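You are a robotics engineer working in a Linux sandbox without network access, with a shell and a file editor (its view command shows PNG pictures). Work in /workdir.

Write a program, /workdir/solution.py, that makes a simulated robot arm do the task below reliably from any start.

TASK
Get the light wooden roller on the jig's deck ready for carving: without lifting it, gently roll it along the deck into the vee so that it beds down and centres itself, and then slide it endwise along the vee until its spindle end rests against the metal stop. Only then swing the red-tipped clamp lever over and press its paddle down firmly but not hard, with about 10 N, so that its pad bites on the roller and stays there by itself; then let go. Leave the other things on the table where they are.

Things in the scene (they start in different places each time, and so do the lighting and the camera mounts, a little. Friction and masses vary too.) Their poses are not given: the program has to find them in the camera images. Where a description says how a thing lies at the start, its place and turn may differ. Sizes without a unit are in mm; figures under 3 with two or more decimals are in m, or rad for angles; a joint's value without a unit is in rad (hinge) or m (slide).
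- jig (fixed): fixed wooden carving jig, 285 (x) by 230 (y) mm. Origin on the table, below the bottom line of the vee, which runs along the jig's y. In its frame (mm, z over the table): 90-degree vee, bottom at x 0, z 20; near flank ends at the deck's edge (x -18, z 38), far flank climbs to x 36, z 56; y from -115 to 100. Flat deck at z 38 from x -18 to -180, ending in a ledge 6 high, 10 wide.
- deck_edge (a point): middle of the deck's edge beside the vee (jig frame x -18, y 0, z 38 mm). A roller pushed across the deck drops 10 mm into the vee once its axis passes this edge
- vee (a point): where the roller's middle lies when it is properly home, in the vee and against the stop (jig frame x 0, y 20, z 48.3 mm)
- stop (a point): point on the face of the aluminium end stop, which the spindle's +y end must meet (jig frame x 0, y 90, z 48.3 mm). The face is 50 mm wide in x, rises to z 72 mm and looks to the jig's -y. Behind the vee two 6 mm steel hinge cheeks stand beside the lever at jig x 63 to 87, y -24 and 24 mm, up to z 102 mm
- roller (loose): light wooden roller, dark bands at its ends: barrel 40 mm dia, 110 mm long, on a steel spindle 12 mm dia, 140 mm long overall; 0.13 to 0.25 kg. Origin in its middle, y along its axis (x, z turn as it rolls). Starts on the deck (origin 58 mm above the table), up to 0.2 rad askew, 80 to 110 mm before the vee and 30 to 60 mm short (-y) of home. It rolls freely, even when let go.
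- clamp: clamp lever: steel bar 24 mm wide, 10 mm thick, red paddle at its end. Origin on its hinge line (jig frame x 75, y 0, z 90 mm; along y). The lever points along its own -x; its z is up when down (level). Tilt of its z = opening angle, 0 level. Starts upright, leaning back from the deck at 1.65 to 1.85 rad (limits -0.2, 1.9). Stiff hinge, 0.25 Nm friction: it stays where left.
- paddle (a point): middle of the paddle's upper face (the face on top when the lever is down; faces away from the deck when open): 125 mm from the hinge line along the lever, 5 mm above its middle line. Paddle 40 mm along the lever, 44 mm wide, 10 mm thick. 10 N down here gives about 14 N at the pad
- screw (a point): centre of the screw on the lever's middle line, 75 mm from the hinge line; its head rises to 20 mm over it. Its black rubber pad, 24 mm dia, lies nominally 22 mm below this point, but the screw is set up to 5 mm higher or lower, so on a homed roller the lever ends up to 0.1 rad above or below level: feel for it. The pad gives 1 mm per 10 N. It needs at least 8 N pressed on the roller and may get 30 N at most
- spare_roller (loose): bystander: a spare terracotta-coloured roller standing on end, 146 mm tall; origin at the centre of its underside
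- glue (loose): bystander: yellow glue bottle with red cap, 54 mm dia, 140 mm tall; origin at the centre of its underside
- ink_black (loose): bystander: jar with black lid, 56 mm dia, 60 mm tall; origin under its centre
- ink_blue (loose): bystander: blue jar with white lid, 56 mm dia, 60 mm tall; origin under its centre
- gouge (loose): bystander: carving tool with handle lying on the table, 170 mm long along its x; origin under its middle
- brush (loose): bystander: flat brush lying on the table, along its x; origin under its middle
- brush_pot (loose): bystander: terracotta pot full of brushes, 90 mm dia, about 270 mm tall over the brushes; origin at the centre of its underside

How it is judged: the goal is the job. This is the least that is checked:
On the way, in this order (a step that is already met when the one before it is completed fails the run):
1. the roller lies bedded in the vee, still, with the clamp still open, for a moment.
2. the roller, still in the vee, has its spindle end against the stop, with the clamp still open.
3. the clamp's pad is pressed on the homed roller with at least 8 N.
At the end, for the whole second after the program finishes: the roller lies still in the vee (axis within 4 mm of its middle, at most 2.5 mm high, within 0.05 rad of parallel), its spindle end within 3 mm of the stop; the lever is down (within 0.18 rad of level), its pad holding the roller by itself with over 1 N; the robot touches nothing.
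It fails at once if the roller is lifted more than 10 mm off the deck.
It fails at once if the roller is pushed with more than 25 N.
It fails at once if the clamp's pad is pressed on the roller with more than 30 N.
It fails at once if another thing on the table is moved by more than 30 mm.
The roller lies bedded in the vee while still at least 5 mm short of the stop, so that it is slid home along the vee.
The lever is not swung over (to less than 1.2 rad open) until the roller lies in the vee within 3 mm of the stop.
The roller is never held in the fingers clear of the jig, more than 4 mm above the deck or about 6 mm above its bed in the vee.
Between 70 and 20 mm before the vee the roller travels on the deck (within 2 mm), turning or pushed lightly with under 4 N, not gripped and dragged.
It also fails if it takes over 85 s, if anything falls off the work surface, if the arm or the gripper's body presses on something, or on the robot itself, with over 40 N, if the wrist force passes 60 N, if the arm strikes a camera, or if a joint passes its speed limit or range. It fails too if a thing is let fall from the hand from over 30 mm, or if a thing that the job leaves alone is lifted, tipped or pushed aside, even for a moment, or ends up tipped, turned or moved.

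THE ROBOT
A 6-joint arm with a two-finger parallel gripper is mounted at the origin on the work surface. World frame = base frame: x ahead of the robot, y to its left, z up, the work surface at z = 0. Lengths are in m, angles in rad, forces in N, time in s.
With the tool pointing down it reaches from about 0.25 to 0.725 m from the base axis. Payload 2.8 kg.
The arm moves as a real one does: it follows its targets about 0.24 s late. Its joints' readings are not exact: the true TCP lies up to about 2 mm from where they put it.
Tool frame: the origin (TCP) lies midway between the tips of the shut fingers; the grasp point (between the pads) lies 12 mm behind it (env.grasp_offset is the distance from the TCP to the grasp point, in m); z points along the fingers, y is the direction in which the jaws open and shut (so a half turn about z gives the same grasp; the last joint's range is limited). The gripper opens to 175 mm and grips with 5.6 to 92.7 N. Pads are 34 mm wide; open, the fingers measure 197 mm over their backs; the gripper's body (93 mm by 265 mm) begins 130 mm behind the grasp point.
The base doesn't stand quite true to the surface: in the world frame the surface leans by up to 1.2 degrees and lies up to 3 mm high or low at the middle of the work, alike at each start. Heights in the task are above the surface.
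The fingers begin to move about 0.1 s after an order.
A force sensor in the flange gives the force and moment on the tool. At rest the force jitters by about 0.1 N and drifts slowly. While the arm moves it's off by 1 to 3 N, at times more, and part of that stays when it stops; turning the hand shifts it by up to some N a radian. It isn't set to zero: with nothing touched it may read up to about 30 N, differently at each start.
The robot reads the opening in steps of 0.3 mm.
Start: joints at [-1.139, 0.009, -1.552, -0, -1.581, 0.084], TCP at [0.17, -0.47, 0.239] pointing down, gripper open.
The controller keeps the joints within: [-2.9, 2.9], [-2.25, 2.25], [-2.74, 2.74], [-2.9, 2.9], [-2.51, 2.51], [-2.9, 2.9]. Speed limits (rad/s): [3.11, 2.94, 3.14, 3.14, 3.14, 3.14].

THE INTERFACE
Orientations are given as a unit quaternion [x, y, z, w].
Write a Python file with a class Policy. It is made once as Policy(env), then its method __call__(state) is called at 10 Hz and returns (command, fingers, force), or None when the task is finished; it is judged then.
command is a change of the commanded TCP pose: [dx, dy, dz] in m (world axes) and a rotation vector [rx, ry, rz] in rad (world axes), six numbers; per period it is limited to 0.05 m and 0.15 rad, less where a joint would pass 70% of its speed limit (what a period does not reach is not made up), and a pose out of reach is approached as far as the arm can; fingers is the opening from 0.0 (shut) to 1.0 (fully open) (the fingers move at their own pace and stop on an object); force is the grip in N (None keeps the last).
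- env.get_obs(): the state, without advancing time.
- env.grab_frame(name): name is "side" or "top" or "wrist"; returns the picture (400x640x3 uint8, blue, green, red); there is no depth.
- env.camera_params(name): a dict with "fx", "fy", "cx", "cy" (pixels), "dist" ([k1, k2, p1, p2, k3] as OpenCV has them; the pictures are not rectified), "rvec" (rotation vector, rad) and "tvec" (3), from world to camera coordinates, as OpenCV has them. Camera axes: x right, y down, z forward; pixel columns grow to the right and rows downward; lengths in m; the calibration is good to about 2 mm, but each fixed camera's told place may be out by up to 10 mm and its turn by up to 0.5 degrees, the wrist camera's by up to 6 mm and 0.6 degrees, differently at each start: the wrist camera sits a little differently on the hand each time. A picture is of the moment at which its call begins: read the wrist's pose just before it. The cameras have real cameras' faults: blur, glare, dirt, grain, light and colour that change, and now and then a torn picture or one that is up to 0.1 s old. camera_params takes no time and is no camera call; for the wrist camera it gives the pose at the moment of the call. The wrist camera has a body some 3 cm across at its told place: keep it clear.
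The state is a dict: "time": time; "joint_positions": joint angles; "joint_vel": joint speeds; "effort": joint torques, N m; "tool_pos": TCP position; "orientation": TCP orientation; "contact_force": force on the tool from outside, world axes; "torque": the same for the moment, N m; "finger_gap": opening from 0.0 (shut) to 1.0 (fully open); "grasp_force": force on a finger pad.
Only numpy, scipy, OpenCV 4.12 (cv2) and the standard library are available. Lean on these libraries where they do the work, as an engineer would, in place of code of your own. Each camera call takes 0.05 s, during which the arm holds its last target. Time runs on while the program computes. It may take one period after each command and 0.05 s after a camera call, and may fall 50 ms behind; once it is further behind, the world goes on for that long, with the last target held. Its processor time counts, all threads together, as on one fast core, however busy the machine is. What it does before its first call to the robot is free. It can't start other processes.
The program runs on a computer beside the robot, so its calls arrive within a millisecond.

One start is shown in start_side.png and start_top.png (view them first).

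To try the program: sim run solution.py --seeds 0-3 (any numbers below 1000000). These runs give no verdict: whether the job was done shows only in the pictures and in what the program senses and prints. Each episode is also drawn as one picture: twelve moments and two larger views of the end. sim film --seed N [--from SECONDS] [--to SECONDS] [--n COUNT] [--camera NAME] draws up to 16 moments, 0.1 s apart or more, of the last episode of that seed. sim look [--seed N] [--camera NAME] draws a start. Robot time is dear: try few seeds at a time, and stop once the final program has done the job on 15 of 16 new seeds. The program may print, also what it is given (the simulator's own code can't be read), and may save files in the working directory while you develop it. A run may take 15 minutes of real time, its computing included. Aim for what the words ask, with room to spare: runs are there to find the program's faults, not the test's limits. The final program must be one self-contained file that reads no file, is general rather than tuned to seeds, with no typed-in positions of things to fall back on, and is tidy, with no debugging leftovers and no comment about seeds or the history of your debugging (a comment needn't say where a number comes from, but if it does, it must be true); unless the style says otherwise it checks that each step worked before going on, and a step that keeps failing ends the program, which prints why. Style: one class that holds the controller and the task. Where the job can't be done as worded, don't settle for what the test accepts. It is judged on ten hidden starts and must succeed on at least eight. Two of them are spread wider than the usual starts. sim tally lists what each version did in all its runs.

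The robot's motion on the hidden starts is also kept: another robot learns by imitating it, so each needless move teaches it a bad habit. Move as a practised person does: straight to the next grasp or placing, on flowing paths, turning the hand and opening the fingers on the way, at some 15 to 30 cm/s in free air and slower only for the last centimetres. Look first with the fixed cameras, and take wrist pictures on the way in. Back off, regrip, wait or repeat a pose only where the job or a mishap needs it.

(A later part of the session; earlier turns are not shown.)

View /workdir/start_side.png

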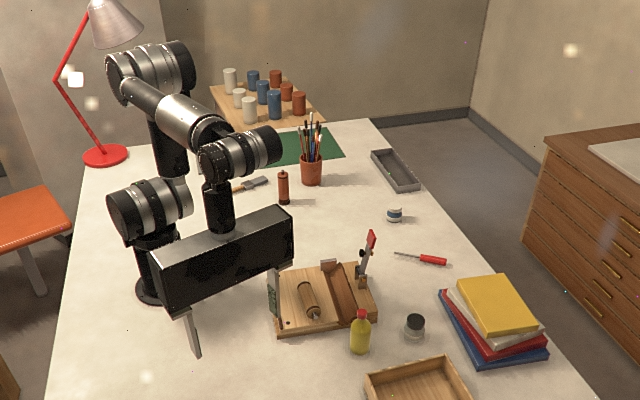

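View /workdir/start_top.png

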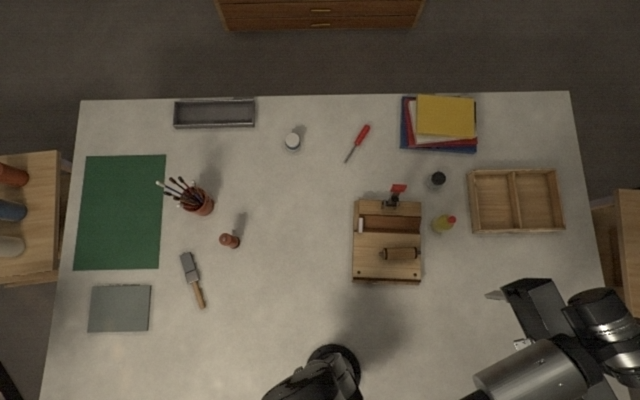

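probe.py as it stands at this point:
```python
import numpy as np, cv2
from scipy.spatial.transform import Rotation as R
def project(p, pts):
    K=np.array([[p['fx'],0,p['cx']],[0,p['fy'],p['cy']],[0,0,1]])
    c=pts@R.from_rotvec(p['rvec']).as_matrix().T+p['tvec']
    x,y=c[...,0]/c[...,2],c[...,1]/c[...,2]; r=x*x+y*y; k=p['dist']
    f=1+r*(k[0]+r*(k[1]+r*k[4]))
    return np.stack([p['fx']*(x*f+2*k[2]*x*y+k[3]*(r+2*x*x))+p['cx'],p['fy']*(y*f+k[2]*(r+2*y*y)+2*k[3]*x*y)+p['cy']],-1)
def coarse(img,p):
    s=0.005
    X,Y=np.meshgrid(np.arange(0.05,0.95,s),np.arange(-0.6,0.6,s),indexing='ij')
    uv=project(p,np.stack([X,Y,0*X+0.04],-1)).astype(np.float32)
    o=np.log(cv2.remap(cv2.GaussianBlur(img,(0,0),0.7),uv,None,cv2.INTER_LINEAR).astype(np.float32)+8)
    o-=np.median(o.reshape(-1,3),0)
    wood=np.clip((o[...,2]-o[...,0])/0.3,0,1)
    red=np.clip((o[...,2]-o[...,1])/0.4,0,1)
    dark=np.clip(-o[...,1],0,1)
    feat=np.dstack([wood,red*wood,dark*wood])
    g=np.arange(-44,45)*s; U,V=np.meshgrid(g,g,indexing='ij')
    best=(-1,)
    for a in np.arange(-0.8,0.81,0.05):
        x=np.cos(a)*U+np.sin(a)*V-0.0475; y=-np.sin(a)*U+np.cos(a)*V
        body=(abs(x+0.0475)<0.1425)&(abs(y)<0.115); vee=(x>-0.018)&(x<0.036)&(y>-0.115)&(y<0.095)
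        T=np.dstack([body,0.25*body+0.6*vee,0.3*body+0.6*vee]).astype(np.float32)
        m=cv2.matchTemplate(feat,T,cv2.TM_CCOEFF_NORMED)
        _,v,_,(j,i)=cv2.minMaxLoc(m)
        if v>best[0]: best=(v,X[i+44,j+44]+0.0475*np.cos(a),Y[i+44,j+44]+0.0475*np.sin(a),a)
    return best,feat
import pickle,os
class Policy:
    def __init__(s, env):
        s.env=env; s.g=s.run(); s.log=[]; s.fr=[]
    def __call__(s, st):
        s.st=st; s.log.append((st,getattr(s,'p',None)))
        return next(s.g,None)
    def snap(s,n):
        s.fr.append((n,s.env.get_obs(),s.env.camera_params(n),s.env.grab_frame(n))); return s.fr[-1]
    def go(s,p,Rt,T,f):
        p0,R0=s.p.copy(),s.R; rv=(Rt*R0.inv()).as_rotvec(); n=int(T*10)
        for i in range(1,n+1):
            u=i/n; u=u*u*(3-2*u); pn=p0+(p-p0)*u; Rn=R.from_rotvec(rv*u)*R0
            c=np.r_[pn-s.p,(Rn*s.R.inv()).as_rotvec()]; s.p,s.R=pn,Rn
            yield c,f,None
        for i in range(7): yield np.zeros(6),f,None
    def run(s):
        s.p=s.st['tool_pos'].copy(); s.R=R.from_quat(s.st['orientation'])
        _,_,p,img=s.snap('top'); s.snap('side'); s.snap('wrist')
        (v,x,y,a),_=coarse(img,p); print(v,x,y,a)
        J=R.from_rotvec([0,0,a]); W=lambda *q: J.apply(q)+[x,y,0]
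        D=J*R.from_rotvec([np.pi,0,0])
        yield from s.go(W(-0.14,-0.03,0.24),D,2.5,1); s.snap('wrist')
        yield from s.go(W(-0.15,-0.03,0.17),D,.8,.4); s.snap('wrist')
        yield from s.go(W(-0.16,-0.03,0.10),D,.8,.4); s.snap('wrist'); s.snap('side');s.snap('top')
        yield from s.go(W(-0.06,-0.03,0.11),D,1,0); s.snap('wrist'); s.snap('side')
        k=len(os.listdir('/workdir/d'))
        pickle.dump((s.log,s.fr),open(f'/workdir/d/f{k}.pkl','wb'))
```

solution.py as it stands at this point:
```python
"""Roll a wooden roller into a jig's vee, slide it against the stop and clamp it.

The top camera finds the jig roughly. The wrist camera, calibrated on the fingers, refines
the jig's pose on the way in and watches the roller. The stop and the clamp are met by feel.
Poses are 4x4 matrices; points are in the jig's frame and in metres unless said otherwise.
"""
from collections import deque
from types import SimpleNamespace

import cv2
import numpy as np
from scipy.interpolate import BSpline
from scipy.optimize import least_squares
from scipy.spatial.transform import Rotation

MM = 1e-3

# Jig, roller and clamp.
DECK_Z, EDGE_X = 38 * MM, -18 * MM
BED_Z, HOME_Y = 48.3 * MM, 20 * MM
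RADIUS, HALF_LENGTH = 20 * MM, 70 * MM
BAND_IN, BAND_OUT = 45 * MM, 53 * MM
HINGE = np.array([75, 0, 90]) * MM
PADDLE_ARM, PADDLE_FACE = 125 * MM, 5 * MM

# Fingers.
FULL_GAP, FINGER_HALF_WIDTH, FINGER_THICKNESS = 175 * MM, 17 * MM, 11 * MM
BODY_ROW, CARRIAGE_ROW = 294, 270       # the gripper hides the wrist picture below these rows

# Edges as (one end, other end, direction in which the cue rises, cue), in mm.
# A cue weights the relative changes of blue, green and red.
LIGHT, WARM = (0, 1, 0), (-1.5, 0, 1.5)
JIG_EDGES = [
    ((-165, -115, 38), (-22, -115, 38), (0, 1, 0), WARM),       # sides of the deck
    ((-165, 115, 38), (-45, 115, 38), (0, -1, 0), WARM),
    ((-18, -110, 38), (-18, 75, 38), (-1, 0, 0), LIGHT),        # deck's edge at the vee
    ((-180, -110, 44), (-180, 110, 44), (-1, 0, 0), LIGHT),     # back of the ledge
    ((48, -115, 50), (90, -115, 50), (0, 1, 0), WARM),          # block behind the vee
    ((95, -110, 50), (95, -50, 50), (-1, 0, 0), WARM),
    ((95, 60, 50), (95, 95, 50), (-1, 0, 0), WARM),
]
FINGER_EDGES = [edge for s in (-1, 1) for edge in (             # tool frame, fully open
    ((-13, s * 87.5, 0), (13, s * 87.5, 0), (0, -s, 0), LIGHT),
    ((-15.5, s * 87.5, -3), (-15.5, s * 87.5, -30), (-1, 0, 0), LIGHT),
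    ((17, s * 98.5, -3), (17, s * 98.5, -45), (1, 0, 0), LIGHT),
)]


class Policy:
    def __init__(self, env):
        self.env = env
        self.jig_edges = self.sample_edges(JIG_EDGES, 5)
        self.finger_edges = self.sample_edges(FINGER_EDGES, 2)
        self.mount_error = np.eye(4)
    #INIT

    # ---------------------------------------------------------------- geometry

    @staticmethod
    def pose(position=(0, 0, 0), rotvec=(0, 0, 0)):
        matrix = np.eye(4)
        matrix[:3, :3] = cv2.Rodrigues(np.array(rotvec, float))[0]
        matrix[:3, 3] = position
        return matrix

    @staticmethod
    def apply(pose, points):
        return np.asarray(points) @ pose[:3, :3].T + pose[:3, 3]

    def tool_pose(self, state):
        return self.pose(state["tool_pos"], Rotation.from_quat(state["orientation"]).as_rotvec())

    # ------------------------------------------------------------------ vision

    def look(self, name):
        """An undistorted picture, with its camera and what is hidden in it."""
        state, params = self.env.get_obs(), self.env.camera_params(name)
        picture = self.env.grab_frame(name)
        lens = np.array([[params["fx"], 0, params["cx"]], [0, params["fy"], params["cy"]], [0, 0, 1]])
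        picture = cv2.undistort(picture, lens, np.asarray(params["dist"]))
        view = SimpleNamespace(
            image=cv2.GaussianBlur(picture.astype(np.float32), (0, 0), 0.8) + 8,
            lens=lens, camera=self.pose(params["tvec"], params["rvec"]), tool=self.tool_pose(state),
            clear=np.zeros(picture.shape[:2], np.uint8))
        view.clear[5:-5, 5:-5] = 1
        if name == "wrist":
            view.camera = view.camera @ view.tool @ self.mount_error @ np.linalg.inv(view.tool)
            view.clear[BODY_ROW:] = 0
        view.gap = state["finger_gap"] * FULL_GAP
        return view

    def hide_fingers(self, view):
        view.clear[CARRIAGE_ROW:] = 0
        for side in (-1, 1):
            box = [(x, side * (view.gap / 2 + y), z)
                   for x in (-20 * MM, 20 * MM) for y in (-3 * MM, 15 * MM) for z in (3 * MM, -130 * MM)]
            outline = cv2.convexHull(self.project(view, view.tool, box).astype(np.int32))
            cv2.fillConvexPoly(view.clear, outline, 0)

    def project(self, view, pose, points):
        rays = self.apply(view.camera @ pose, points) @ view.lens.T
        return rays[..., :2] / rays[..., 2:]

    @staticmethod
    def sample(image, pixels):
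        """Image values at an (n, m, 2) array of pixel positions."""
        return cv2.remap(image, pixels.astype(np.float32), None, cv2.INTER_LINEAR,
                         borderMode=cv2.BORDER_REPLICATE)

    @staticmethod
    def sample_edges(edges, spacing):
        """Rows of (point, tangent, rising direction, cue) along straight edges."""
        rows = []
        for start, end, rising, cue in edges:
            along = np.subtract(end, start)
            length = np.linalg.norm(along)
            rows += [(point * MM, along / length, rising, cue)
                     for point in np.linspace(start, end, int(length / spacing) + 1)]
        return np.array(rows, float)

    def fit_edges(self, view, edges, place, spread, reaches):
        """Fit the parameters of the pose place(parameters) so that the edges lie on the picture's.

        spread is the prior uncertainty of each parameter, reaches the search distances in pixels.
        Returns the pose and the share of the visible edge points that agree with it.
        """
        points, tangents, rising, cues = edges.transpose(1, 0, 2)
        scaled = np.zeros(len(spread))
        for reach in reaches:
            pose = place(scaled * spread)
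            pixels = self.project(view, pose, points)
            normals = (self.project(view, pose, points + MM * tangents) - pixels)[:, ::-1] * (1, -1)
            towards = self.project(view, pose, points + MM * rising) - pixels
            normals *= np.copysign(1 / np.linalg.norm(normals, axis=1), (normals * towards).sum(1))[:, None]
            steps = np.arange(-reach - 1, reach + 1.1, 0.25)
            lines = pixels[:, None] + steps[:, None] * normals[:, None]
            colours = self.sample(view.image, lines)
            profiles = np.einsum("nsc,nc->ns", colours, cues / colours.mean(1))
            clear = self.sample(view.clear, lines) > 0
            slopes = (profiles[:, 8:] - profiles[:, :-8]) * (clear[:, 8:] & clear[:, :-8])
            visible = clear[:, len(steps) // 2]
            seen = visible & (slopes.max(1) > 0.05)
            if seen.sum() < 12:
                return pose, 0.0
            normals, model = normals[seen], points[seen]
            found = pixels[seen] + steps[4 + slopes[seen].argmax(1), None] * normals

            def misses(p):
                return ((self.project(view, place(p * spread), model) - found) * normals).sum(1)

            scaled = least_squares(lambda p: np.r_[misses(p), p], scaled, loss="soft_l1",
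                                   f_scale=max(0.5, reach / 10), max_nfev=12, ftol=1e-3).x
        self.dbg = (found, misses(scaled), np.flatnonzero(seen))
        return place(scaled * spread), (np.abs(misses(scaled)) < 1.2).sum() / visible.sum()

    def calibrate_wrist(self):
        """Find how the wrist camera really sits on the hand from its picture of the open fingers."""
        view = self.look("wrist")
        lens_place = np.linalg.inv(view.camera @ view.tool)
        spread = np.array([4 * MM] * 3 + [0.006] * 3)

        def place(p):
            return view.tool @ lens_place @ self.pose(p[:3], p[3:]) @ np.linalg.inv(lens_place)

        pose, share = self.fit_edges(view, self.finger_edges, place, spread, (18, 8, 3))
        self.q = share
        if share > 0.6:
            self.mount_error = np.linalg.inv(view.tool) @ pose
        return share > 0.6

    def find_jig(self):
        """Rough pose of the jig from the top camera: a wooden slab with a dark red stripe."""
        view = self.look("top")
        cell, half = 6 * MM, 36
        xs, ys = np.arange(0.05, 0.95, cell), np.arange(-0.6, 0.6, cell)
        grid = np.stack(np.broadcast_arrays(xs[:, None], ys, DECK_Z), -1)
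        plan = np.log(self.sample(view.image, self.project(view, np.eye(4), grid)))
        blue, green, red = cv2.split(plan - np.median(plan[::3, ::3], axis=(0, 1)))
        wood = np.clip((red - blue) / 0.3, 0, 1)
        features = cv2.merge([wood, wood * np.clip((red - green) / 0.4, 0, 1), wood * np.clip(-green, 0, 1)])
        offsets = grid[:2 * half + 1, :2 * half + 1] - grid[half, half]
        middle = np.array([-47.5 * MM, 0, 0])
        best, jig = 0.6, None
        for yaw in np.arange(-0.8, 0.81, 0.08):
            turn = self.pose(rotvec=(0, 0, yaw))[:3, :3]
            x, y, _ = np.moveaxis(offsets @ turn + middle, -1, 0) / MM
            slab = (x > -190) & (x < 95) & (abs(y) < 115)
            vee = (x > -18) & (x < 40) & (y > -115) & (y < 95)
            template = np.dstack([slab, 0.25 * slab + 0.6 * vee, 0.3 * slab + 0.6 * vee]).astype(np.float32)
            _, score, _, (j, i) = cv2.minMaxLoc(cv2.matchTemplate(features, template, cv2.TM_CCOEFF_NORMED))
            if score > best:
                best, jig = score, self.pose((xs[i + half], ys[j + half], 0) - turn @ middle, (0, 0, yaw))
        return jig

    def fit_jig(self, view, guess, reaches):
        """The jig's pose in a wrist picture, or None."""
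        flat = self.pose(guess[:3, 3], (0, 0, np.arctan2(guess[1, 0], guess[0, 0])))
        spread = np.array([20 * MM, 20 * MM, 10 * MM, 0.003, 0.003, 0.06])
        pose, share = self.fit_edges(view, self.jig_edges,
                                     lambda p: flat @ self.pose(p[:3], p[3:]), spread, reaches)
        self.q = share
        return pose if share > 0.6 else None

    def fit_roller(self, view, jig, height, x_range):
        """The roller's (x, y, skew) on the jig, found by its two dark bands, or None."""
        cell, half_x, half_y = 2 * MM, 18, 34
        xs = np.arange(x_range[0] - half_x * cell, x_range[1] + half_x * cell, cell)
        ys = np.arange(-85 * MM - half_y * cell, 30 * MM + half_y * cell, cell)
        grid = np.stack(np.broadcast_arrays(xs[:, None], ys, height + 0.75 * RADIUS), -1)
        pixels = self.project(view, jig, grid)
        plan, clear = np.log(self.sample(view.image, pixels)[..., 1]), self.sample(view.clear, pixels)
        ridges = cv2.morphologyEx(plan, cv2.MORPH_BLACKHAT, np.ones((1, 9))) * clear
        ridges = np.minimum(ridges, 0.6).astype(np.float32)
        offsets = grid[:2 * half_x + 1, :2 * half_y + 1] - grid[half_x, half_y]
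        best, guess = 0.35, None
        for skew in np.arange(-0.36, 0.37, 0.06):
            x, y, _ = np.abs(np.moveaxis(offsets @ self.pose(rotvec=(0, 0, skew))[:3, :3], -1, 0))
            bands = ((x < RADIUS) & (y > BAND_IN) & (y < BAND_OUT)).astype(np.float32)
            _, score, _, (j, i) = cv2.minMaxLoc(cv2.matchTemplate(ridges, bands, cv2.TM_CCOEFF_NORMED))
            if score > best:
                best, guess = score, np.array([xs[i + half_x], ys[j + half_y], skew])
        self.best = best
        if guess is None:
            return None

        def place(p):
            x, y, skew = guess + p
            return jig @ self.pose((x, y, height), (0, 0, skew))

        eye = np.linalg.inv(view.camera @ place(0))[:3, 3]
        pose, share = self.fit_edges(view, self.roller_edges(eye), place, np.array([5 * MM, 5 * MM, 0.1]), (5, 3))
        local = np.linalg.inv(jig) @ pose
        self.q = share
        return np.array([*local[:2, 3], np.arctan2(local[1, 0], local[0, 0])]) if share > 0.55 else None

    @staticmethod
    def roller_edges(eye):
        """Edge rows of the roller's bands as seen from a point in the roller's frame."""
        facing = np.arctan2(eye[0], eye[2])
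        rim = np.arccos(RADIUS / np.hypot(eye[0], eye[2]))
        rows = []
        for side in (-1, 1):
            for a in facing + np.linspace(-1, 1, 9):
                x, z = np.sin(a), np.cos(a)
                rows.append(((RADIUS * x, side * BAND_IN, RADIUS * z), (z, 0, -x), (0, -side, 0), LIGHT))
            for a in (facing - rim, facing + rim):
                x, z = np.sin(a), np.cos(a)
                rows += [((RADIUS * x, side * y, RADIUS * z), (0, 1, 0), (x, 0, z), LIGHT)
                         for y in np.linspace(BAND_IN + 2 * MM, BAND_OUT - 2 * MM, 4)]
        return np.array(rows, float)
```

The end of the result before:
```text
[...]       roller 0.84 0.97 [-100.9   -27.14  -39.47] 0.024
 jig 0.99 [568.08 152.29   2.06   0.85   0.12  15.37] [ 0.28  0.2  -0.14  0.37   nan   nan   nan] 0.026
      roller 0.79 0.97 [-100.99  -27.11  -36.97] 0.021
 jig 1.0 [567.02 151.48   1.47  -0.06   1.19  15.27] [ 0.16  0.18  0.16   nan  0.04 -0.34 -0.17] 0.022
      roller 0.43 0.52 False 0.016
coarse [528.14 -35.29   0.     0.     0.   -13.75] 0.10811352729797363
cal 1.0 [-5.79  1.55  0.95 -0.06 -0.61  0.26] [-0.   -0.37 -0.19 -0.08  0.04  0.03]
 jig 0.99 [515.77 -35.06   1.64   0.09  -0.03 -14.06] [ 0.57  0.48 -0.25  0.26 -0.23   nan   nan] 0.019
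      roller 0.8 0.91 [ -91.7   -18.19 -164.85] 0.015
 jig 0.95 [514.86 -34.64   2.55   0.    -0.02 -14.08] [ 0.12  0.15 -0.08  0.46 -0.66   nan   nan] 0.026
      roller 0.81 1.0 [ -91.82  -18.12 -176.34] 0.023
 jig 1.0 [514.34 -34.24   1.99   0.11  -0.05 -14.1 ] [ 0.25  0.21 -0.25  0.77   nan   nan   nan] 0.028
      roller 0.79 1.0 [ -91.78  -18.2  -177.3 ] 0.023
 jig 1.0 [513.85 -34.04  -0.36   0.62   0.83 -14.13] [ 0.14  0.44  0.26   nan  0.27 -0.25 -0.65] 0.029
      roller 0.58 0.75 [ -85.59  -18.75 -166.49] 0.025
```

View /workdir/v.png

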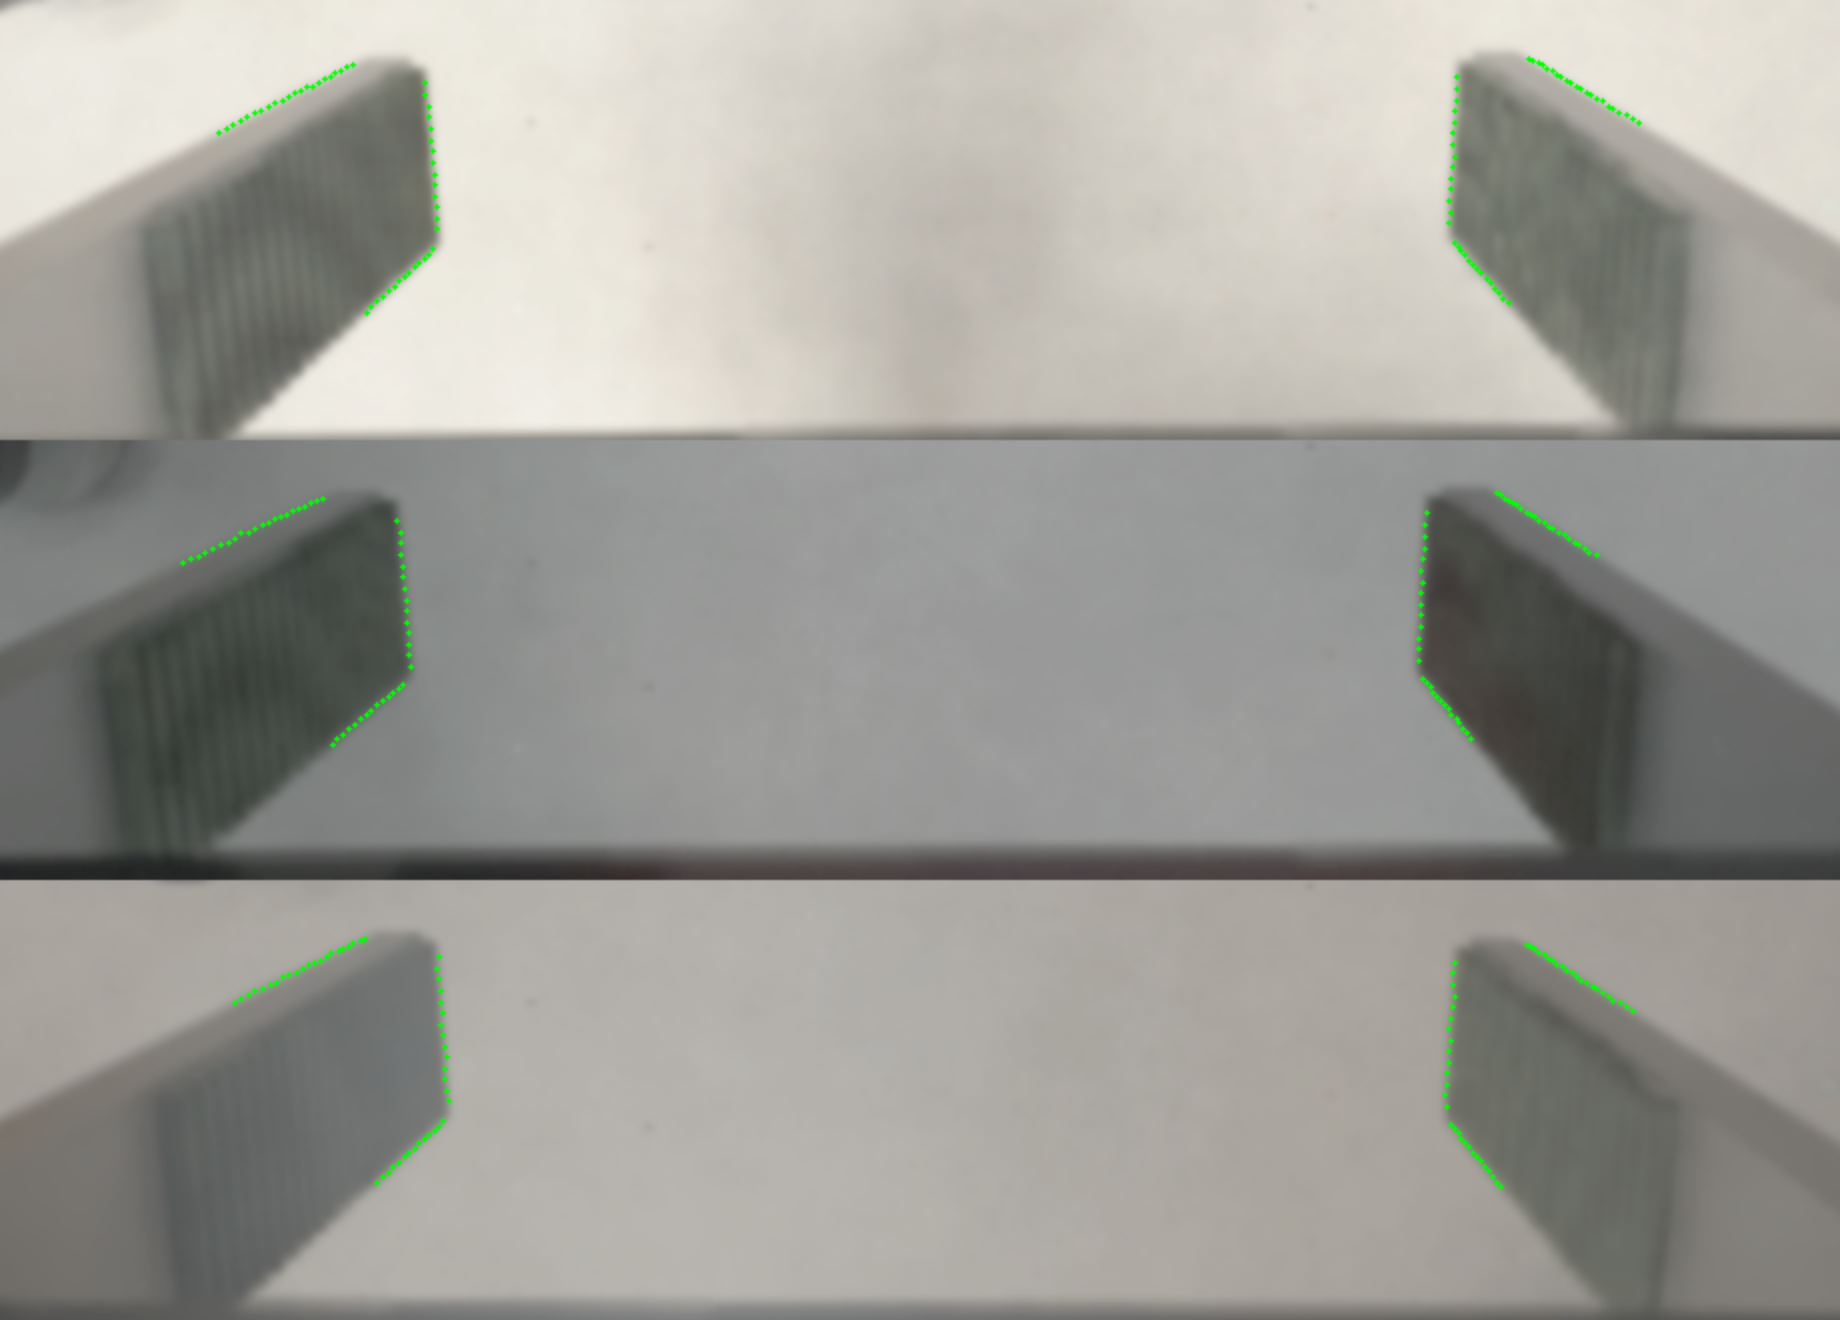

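```bash
cd /workdir; python3 - <<'E'
s=open('solution.py').read()
s=s.replace("[4 * MM] * 3 + [0.006] * 3","[4 * MM] * 3 + [0.002] * 3")
s=s.replace('''        self.mount_error = np.eye(4)
    #INIT
''','''        self.mount_error = np.eye(4)
        self.jig = None
        self.jig_sightings = deque(maxlen=7)
        self.roller_sightings = deque(maxlen=3)
        self.forces = deque(maxlen=12)
        self.state = env.get_obs()
        self.reference = self.tool_pose(self.state)     # where the hand is meant to be
        self.target = self.reference.copy()             # what the arm has been told
        self.speed, self.opening = 0.0, 1.0
        self.steps = self.task()

    def __call__(self, state):
        self.state = state
        self.forces.append(np.array(state["contact_force"]))
        try:
            return next(self.steps, None)
        except RuntimeError as reason:
            print(f"Stopped: {reason}")
            return None

    # -------------------------------------------------------------------- task

    def task(self):
        yield from self.survey()
        yield from self.approach()
        yield from self.roll_into_vee()
        yield from self.slide_home()
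        yield from self.swing_lever()
        yield from self.press_paddle()
        yield from self.let_go()

    def survey(self):
        calibrated = False
        for _ in range(5):
            if self.jig is None:
                self.jig = self.find_jig()
            calibrated = calibrated or self.calibrate_wrist()
            if calibrated and self.jig is not None:
                return
            yield from self.hold(1)
        raise RuntimeError("the jig or the fingers could not be made out")

    def approach(self):
        """Fly in over the back of the deck, taking wrist pictures on the last stretch."""
        above = np.array([-150, -25, 140]) * MM

        def watch():
            if np.linalg.norm((self.tip() - above)[:2]) < 0.11:
                self.watch_deck()

        self.opening = ROLLING_GAP / FULL_GAP
        yield from self.glide([above + (0, 0, 80 * MM), above], FAST, 0.13, each=watch)
        yield from self.confirm(self.watch_deck, "the roller was not found on the deck")

    def roll_into_vee(self):
        x, y, skew = self.roller()
        behind = x - RADIUS - FINGER_HALF_WIDTH - abs(skew) * ROLLING_GAP * 0.7 - 9 * MM
        yield from self.glide([(behind, y, 110 * MM), (behind, y, 75 * MM)], 0.15, 0.08, each=self.watch_deck)
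        yield from self.glide([(behind, y, ROLLING_Z), (behind + 10 * MM, y, ROLLING_Z)], 0.08, ROLLING_SPEED)
        yield from self.glide([(-47 * MM, y, ROLLING_Z)], ROLLING_SPEED, each=self.watch_deck)
        self.roller_sightings.clear()
        yield from self.confirm(self.watch_vee, "the roller is not in the vee")

    def slide_home(self):
        y = self.roller()[1]
        reach = HALF_LENGTH + FINGER_THICKNESS
        start = y - reach - 9 * MM
        self.opening = 0.0
        yield from self.glide([(-47 * MM, start, ROLLING_Z), (-30 * MM, start, ROLLING_Z), (SLIDING_X, start, SLIDING_Z),
                               (SLIDING_X, start + 9 * MM, SLIDING_Z)], 0.15, 0.04)
        yield from self.glide([(SLIDING_X, HOME_Y - reach - 5 * MM, SLIDING_Z)], 0.05, 0.008)
        yield from self.press((0, 1, 0), 4.0, 0.008, 15 * MM, 5.0)
        self.roller_sightings.clear()
        yield from self.confirm(self.watch_vee, "the roller is not in the vee")

    def on_lever(self, angle):
        """Where the TCP is when the leaning fingers' lower corner lies on the paddle."""
        along = np.array([-np.cos(angle), 0, np.sin(angle)])
        up = np.array([np.sin(angle), 0, np.cos(angle)])
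        corner = HINGE + (PADDLE_ARM + 2 * MM) * along + PADDLE_FACE * up
        return corner + FINGER_HALF_WIDTH * np.array([np.cos(LEAN), 0, np.sin(LEAN)])

    def swing_lever(self):
        here = self.tip()
        behind = np.array([156, 0, 210]) * MM
        yield from self.glide([here + (0, -6 * MM, 10 * MM), (0, -68 * MM, 0.12), (0.11, -65 * MM, 0.2),
                               behind + (3 * MM, -50 * MM, 0), behind + (3 * MM, 0, 0), behind - (12 * MM, 0, 0)],
                              0.25, 0.08, lean=LEAN)
        yield from self.glide([self.on_lever(a) for a in np.linspace(1.7, 0.15, 16)], 0.15, 0.012, lean=LEAN)

    def press_paddle(self):
        yield from self.press((0, 0, -1), 3.0, 0.012, 45 * MM, 9.0)
        yield from self.hold(4)

    def let_go(self):
        yield from self.glide([self.tip() + (0, 0, 50 * MM)], 0.15, lean=LEAN)
        yield from self.hold(8)

    # ------------------------------------------------------------------ motion

    def tip(self):
        """The measured TCP in the jig's frame."""
        return self.apply(np.linalg.inv(self.jig), self.state["tool_pos"])

    def command(self, target):
        turn = Rotation.from_matrix(target[:3, :3] @ self.target[:3, :3].T).as_rotvec()
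        step = target[:3, 3] - self.target[:3, 3]
        self.target = target.copy()
        return np.r_[step, turn], self.opening, GRIP_FORCE

    def hold(self, periods):
        self.speed = 0.0
        for _ in range(periods):
            yield self.command(self.reference)

    def glide(self, points, speed, end_speed=0.0, lean=0.0, each=None):
        """Follow the B-spline from the present place through the control points, turning the
        hand square to the jig on the way, its fingers leaning outwards by lean."""
        controls = np.vstack([self.reference[:3, 3], self.apply(self.jig, points)])
        degree = min(2, len(points))
        knots = np.r_[[0] * degree, np.linspace(0, 1, len(controls) - degree + 1), [1] * degree]
        path = BSpline(knots, controls, degree)(np.linspace(0, 1, 300))
        lengths = np.linalg.norm(np.diff(path, axis=0), axis=1) + 1e-9
        distance = np.r_[0, np.cumsum(lengths)]
        heading = np.gradient(path, distance, axis=0)
        bend = np.linalg.norm(np.gradient(heading, distance, axis=0), axis=1)
        squared = np.minimum(speed ** 2, ACCELERATION / (bend + 1e-9))
        squared[0], squared[-1] = self.speed ** 2, end_speed ** 2
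        gain = 2 * ACCELERATION * distance
        squared = np.minimum(np.minimum.accumulate(squared - gain) + gain,
                             np.minimum.accumulate((squared + gain)[::-1])[::-1] - gain)
        speeds = np.sqrt(np.maximum(squared, 1e-6))
        times = np.r_[0, np.cumsum(2 * lengths / (speeds[1:] + speeds[:-1]))]
        place = make_interp_spline(times, np.c_[path, heading, speeds, distance / distance[-1]], k=1)
        upright = Rotation.from_euler("z", np.arctan2(self.jig[1, 0], self.jig[0, 0]))
        turn = Slerp([0, 1], Rotation.concatenate([Rotation.from_matrix(self.reference[:3, :3]),
                                                   upright * Rotation.from_euler("xy", (np.pi, -lean))]))
        clock = 0.0
        while clock < times[-1] - (PERIOD / 2 if end_speed else 0):
            before = self.env.get_obs()["time"]
            if each:
                each()
            clock += PERIOD + min(self.env.get_obs()["time"] - before, PERIOD / 2)
            position, direction, (self.speed, share) = np.split(place(min(clock, times[-1])), (3, 6))
            position = position + direction * end_speed * max(clock - times[-1], 0)
            share = min(share / 0.85, 1)
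            self.reference = self.pose(position, turn(share * share * (3 - 2 * share)).as_rotvec())
            yield self.command(self.pose(direction * self.speed * LEAD) @ self.reference)
            if np.linalg.norm(self.forces[-1] - np.median(self.forces, axis=0)) > BUMP_FORCE:
                raise RuntimeError("the hand ran into something")

    def press(self, direction, touch, speed, travel, force):
        """Creep along direction until the resistance rises by touch, then bring it up to force."""
        direction = self.jig[:3, :3] @ direction
        readings = [-f @ direction for f in list(self.forces)[-4:]]
        for _ in range(int(travel / speed / PERIOD)):
            self.reference[:3, 3] += direction * speed * PERIOD
            yield self.command(self.reference)
            readings.append(-self.forces[-1] @ direction)
            free = np.median(readings[-12:-2])
            if readings[-1] - free > touch:
                break
        else:
            raise RuntimeError("nothing was met")
        self.free = free
        yield from self.hold(5)

    # ---------------------------------------------------------------- watching

    def watch(self, height, x_range):
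        """Take a wrist picture and add it to what is known of the jig and the roller."""
        view = self.look("wrist")
        self.hide_fingers(view)
        jig = self.fit_jig(view, self.jig, (14, 4) if len(self.jig_sightings) > 2 else (30, 10, 3))
        if jig is None:
            return
        self.jig_sightings.append(np.r_[jig[:3, 3], Rotation.from_matrix(jig[:3, :3]).as_rotvec()])
        self.jig = self.pose(*np.split(np.median(self.jig_sightings, axis=0), 2))
        roller = self.fit_roller(view, jig, height, x_range)
        if roller is not None:
            self.roller_sightings.append(roller)

    def watch_deck(self):
        self.watch(DECK_Z + RADIUS, (-135 * MM, -10 * MM))

    def watch_vee(self):
        self.watch(BED_Z, (-10 * MM, 10 * MM))

    def roller(self):
        return self.roller_sightings[-1]

    def confirm(self, watch, complaint):
        """Wait, looking, until the last two sightings of the roller agree."""
        for _ in range(12):
            seen = self.roller_sightings
            if len(seen) > 1 and np.all(np.abs(seen[-1] - seen[-2]) < (2.5 * MM, 2.5 * MM, 0.04)):
                return
            yield from self.hold(1)
            watch()
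        raise RuntimeError(complaint)
''')
s=s.replace("import BSpline","import BSpline, make_interp_spline").replace("import Rotation","import Rotation, Slerp")
s=s.replace("# Edges as (one","""# Motion.
PERIOD = 0.1
LEAD = 0.13             # the target runs this many seconds ahead, to offset the arm's lag
FAST, ACCELERATION = 0.3, 0.5
ROLLING_GAP, ROLLING_Z, ROLLING_SPEED = 60 * MM, 51 * MM, 0.05
SLIDING_X, SLIDING_Z = -3 * MM, 46 * MM
LEAN = 0.2              # outward lean of the fingers at the lever: more reach, one contact corner
GRIP_FORCE, BUMP_FORCE = 20.0, 14.0

# Edges as (one""")
open('solution.py','w').write(s)
E
cat > devtail.py <<'E'

import pickle as _pk, os as _os
_Base=Policy
class _Env:
    def __init__(s,e,log): s.e=e; s.log=log
    def get_obs(s): return s.e.get_obs()
    def camera_params(s,n): return s.e.camera_params(n)
    def grab_frame(s,n):
        st,p=s.e.get_obs(),s.e.camera_params(n); im=s.e.grab_frame(n); s.log.append((n,st,p,im)); return im
class Policy(_Base):
    def __init__(s,env):
        s.F=[];s.L=[];s.V=[]; super().__init__(_Env(env,s.F))
    def phase(s):
        g=s.steps; n=[]
        while g is not None and getattr(g,'gi_frame',None): n.append(g.gi_code.co_name); g=g.gi_yieldfrom
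        return '/'.join(n[1:])
    def fit_jig(s,*a):
        r=super().fit_jig(*a); s.V.append([len(s.F)-1,s.F[-1][1]['time'],r,None]); return r
    def fit_roller(s,*a):
        r=super().fit_roller(*a); s.V[-1][3]=r; return r
    def __call__(s,st):
        r=super().__call__(st)
        s.L.append(dict(st=st,ph=s.phase(),jig=s.jig,tg=s.target.copy()))
        if r is None:
            k=len(_os.listdir('/workdir/d')); print('log',k)
            _pk.dump((s.L,s.F,s.V,s.mount_error),open(f'/workdir/d/r{k}.pkl','wb'))
        return r
E
cat > show.py <<'E'
import pickle,sys,numpy as np
from scipy.spatial.transform import Rotation
np.set_printoptions(precision=1,suppress=True,linewidth=200,floatmode='fixed')
L,F,V,M=pickle.load(open(f'd/r{sys.argv[1]}.pkl','rb'))
t0,t1=(float(sys.argv[2]),float(sys.argv[3])) if len(sys.argv)>2 else (0,99)
J=L[-1]['jig'];Ji=np.linalg.inv(J); f0=L[-1]['st']['contact_force']
ev=[]
for l in L:
    st=l['st']; ev.append((st['time'],f"{l['ph'][:26]:26s} tcp {(Ji@np.r_[st['tool_pos'],1])[:3]*1e3} tg {(Ji@l['tg'])[:3,3]*1e3} F {Ji[:3,:3]@(st['contact_force']-f0)}"))
for i,t,j,r in V:
    d=None if j is None else Ji@j
    ev.append((t+1e-3,f"      see#{i} {None if j is None else np.r_[d[:3,3]*1e3,np.degrees(Rotation.from_matrix(d[:3,:3]).as_rotvec())]} roller {None if r is None else r*1e3}"))
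for t,s in sorted(ev):
    if t0<=t<=t1: print(f'{t:5.2f}',s)
E
cat > go.sh <<'E'
cat solution.py devtail.py > dev.py; sim run dev.py --seeds $1
E
sh go.sh 2; python3 show.py 5
```

```text
seed 2: ran (8.2 s)
  peaks (forces smoothed over 0.04 s; joint_speed as a share of its limit): {'wrist_N': 1.29, 'joint_speed': 0.27}
  printed:
    Stopped: the roller is not in the vee
    log 5
seed 2 drawn, picture: /workdir/pics/film_6_2.png
1 run
 0.00 approach/glide             tcp [-227.4 -506.6  236.3] tg [-225.7 -497.2  236.0] F [ 0.7 -1.5 -0.3]
 0.20 approach/glide             tcp [-227.4 -506.6  236.5] tg [-223.1 -483.6  235.5] F [ 0.5 -2.1 -0.7]
 0.30 approach/glide             tcp [-227.2 -504.1  236.8] tg [-219.5 -464.9  234.7] F [ 0.2 -3.0 -0.6]
 0.40 approach/glide             tcp [-225.9 -496.1  236.3] tg [-215.0 -441.2  233.6] F [-0.1 -2.9 -1.2]
 0.50 approach/glide             tcp [-223.2 -483.2  236.0] tg [-209.6 -412.7  232.1] F [ 0.6 -3.2 -0.6]
 0.60 approach/glide             tcp [-219.3 -465.8  235.6] tg [-203.3 -379.4  230.2] F [-0.4 -2.5 -0.5]
 0.70 approach/glide             tcp [-214.3 -444.1  234.8] tg [-197.7 -350.0  228.2] F [ 1.8 -1.7  0.5]
 0.80 approach/glide             tcp [-208.1 -418.1  233.8] tg [-192.1 -320.6  226.0] F [ 0.1 -2.4  2.0]
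 0.90 approach/glide             tcp [-201.8 -389.6  232.4] tg [-186.6 -291.2  223.4] F [ 2.2 -2.9  0.5]
 1.00 approach/glide             tcp [-195.9 -360.3  230.7] tg [-181.0 -261.9  220.5] F [ 0.6 -0.6  1.3]
 1.10 approach/glide             tcp [-190.1 -331.0  228.5] tg [-175.4 -232.6  217.2] F [ 1.3 -1.6  0.6]
 1.20 approach/glide             tcp [-184.4 -301.7  225.9] tg [-169.9 -203.3  213.4] F [-0.7 -2.0 -0.6]
 1.30 approach/glide             tcp [-178.7 -272.4  222.9] tg [-164.3 -174.2  209.0] F [ 1.7 -3.2 -1.0]
 1.40 approach/glide             tcp [-173.2 -243.1  219.6] tg [-158.8 -145.1  203.8] F [ 2.7 -2.3 -2.6]
 1.50 approach/glide             tcp [-168.8 -213.6  215.8] tg [-153.3 -116.3  197.6] F [ 2.2 -1.4 -1.8]
 1.60 approach/glide             tcp [-164.0 -184.6  211.4] tg [-147.9  -87.7  190.0] F [ 0.5  1.2 -0.9]
 1.70 approach/glide             tcp [-158.4 -155.8  206.2] tg [-142.6  -59.8  180.2] F [ 1.2 -1.0 -1.3]
 1.80 approach/glide             tcp [-152.7 -127.2  201.1] tg [-137.3  -31.6  163.7] F [-0.2  0.0 -0.3]
 1.80       see#2 [-0.2  1.5 -1.6  0.3 -0.1  0.3] roller [ -91.7  -17.9 -174.4]
 1.95 approach/glide             tcp [-145.5  -87.6  190.9] tg [-135.0  -19.7  146.0] F [-2.0 -0.1  0.1]
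 1.95       see#3 [-0.2  0.9 -0.7  0.1 -0.1  0.3] roller [ -91.8  -18.0 -179.2]
 2.10 approach/glide             tcp [-140.0  -55.5  177.3] tg [-135.3  -21.4  129.7] F [ 0.9  1.2 -0.6]
 2.10       see#4 [-0.4  0.4 -0.4 -0.0 -0.0  0.1] roller [ -91.5  -18.5 -176.7]
 2.25 roll_into_vee/glide        tcp [-136.8  -34.0  161.1] tg [-144.1  -19.2  104.6] F [-0.8  0.5  0.4]
 2.25       see#5 [-0.5 -0.0 -0.0  0.0  0.0  0.2] roller [ -91.5  -18.2 -179.5]
 2.40 roll_into_vee/glide        tcp [-135.8  -25.5  143.2] tg [-145.8  -18.0   82.1] F [-0.4  0.6  1.0]
 2.40       see#6 [-0.6 -0.5  0.1  0.0  0.0  0.0] roller [ -91.5  -18.2 -176.7]
 2.55 roll_into_vee/glide        tcp [-139.7  -22.1  121.4] tg [-145.4  -18.2   65.8] F [-0.8 -0.3  0.6]
 2.55       see#7 [-0.8 -0.6 -0.5  0.0  0.0 -0.1] roller [ -91.3  -18.3 -174.9]
 2.70 roll_into_vee/glide        tcp [-143.2  -20.0   99.4] tg [-145.1  -18.4   56.9] F [-0.5 -0.3 -0.2]
 2.70       see#8 [-0.7 -0.5 -0.7  0.1  0.0 -0.1] roller [ -91.5  -18.3 -175.9]
 2.85 roll_into_vee/glide        tcp [-144.6  -19.1   80.3] tg [-142.4  -18.9   49.2] F [-0.9  0.6 -0.9]
 2.95 roll_into_vee/glide        tcp [-144.6  -18.8   70.3] tg [-135.4  -18.9   47.0] F [-0.1 -0.3 -0.0]
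 3.05 roll_into_vee/glide        tcp [-143.6  -18.5   61.7] tg [-128.8  -18.8   50.4] F [ 0.1 -0.9 -0.2]
 3.15 roll_into_vee/glide        tcp [-141.4  -18.0   54.8] tg [-121.7  -18.8   50.5] F [ 0.9  0.4 -0.1]
 3.15       see#9 [-0.4 -0.4 -0.5 -0.0  0.2 -0.0] roller [ -91.5  -18.4 -175.5]
 3.30 roll_into_vee/glide        tcp [-135.7  -18.6   50.5] tg [-114.2  -18.8   50.5] F [-0.5 -0.6  0.0]
 3.30       see#10 [ 0.2 -0.4  0.1 -0.0  0.1 -0.1] roller [ -90.9  -18.4 -156.1]
 3.45 roll_into_vee/glide        tcp [-127.1  -18.8   51.1] tg [-106.7  -18.8   50.5] F [-0.9  0.5  0.0]
 3.45       see#11 [ 0.1 -0.3  0.1 -0.0  0.0 -0.0] roller [ -85.6  -18.3 -108.9]
 3.60 roll_into_vee/glide        tcp [-119.5  -19.0   51.2] tg [-99.2 -18.7  50.5] F [-0.6  0.1  0.6]
 3.60       see#12 [ 0.1 -0.2  0.1 -0.0 -0.0  0.0] roller [-78.8 -19.1 -92.2]
 3.75 roll_into_vee/glide        tcp [-111.9  -19.0   51.2] tg [-91.7 -18.7  50.5] F [-0.9  0.3  0.5]
 3.75       see#13 [ 0.2 -0.3  0.2  0.0 -0.0 -0.1] roller [-71.4 -19.7 -86.4]
 3.90 roll_into_vee/glide        tcp [-104.4  -19.0   51.2] tg [-84.2 -18.7  50.5] F [-0.6  0.5  0.3]
 3.90       see#14 [ 0.1 -0.1  0.2  0.0 -0.0  0.1] roller [-63.9 -20.5 -89.3]
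 4.05 roll_into_vee/glide        tcp [-96.9 -19.0  51.2] tg [-76.7 -18.7  50.5] F [ 1.0 -0.2 -0.7]
 4.05       see#15 [ 0.0 -0.1 -0.0  0.0  0.0 -0.0] roller [-56.5 -21.2 -87.2]
 4.20 roll_into_vee/glide        tcp [-89.4 -19.0  51.2] tg [-69.2 -18.7  50.5] F [-0.8  0.3  0.2]
 4.20       see#16 [-0.0 -0.0 -0.1 -0.0  0.0 -0.0] roller [-49.0 -21.9 -87.9]
 4.35 roll_into_vee/glide        tcp [-81.9 -19.0  51.2] tg [-61.7 -18.7  50.5] F [-0.5  0.3 -0.5]
 4.35       see#17 [-0.2  0.1 -0.0  0.0 -0.0  0.1] roller [-41.4 -22.6 -88.6]
 4.50 roll_into_vee/glide        tcp [-74.4 -19.0  51.2] tg [-54.2 -18.6  50.5] F [-1.3  1.1  0.7]
 4.50       see#18 [ 0.1  0.1  0.0 -0.0 -0.0  0.1] roller [-34.1 -23.3 -86.6]
 4.65 roll_into_vee/glide        tcp [-66.9 -19.0  51.2] tg [-46.7 -18.6  50.5] F [ 0.1 -0.2  0.2]
 4.65       see#19 None roller None
 4.80 roll_into_vee/glide        tcp [-59.4 -19.0  51.2] tg [-46.6 -18.6  50.5] F [ 0.0  0.7 -0.5]
 4.80       see#20 None roller None
 4.95 roll_into_vee/glide        tcp [-52.1 -18.9  51.2] tg [-47.3 -18.6  50.5] F [ 0.2  0.3 -0.7]
 4.95       see#21 [-0.8  0.1 -0.5  0.0  0.2 -0.1] roller [  -7.6  -24.2 -125.0]
 5.10 roll_into_vee/confirm/hold tcp [-48.6 -19.0  50.9] tg [-47.5 -18.6  50.5] F [ 0.7  0.1 -0.9]
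 5.20 roll_into_vee/confirm/hold tcp [-47.8 -19.0  51.0] tg [-47.5 -18.6  50.5] F [ 0.1  0.6 -0.9]
 5.20       see#22 None roller None
 5.35 roll_into_vee/confirm/hold tcp [-47.3 -18.9  51.3] tg [-47.5 -18.6  50.5] F [-0.2  0.3 -0.2]
 5.35       see#23 None roller None
 5.50 roll_into_vee/confirm/hold tcp [-47.2 -18.9  51.2] tg [-47.5 -18.6  50.5] F [-0.3  0.1 -0.4]
 5.50       see#24 None roller None
 5.65 roll_into_vee/confirm/hold tcp [-47.2 -18.9  51.2] tg [-47.5 -18.6  50.5] F [-0.1  0.4 -0.6]
 5.65       see#25 None roller None
 5.80 roll_into_vee/confirm/hold tcp [-47.2 -18.9  51.1] tg [-47.5 -18.6  50.5] F [-0.0  0.1 -0.1]
 5.80       see#26 None roller None
 5.95 roll_into_vee/confirm/hold tcp [-47.2 -18.9  51.1] tg [-47.5 -18.6  50.5] F [-0.4  0.3 -0.2]
 5.95       see#27 None roller None
 6.10 roll_into_vee/confirm/hold tcp [-47.2 -19.0  51.1] tg [-47.5 -18.6  50.5] F [-0.1  0.3 -0.1]
 6.10       see#28 None roller None
 6.25 roll_into_vee/confirm/hold tcp [-47.2 -19.0  51.1] tg [-47.5 -18.6  50.5] F [-0.0  0.1 -0.4]
 6.25       see#29 None roller None
 6.40 roll_into_vee/confirm/hold tcp [-47.2 -19.0  51.1] tg [-47.5 -18.6  50.5] F [-0.4 -0.0 -0.1]
 6.40       see#30 None roller None
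 6.55 roll_into_vee/confirm/hold tcp [-47.2 -19.0  51.1] tg [-47.5 -18.6  50.5] F [-0.0  0.3 -0.3]
 6.55       see#31 None roller None
 6.70 roll_into_vee/confirm/hold tcp [-47.2 -19.0  51.1] tg [-47.5 -18.6  50.5] F [ 0.0  0.1 -0.1]
 6.70       see#32 None roller None
 6.85                            tcp [-47.2 -19.0  51.1] tg [-47.5 -18.6  50.5] F [0.0 0.0 0.0]
 6.85       see#33 None roller None
```

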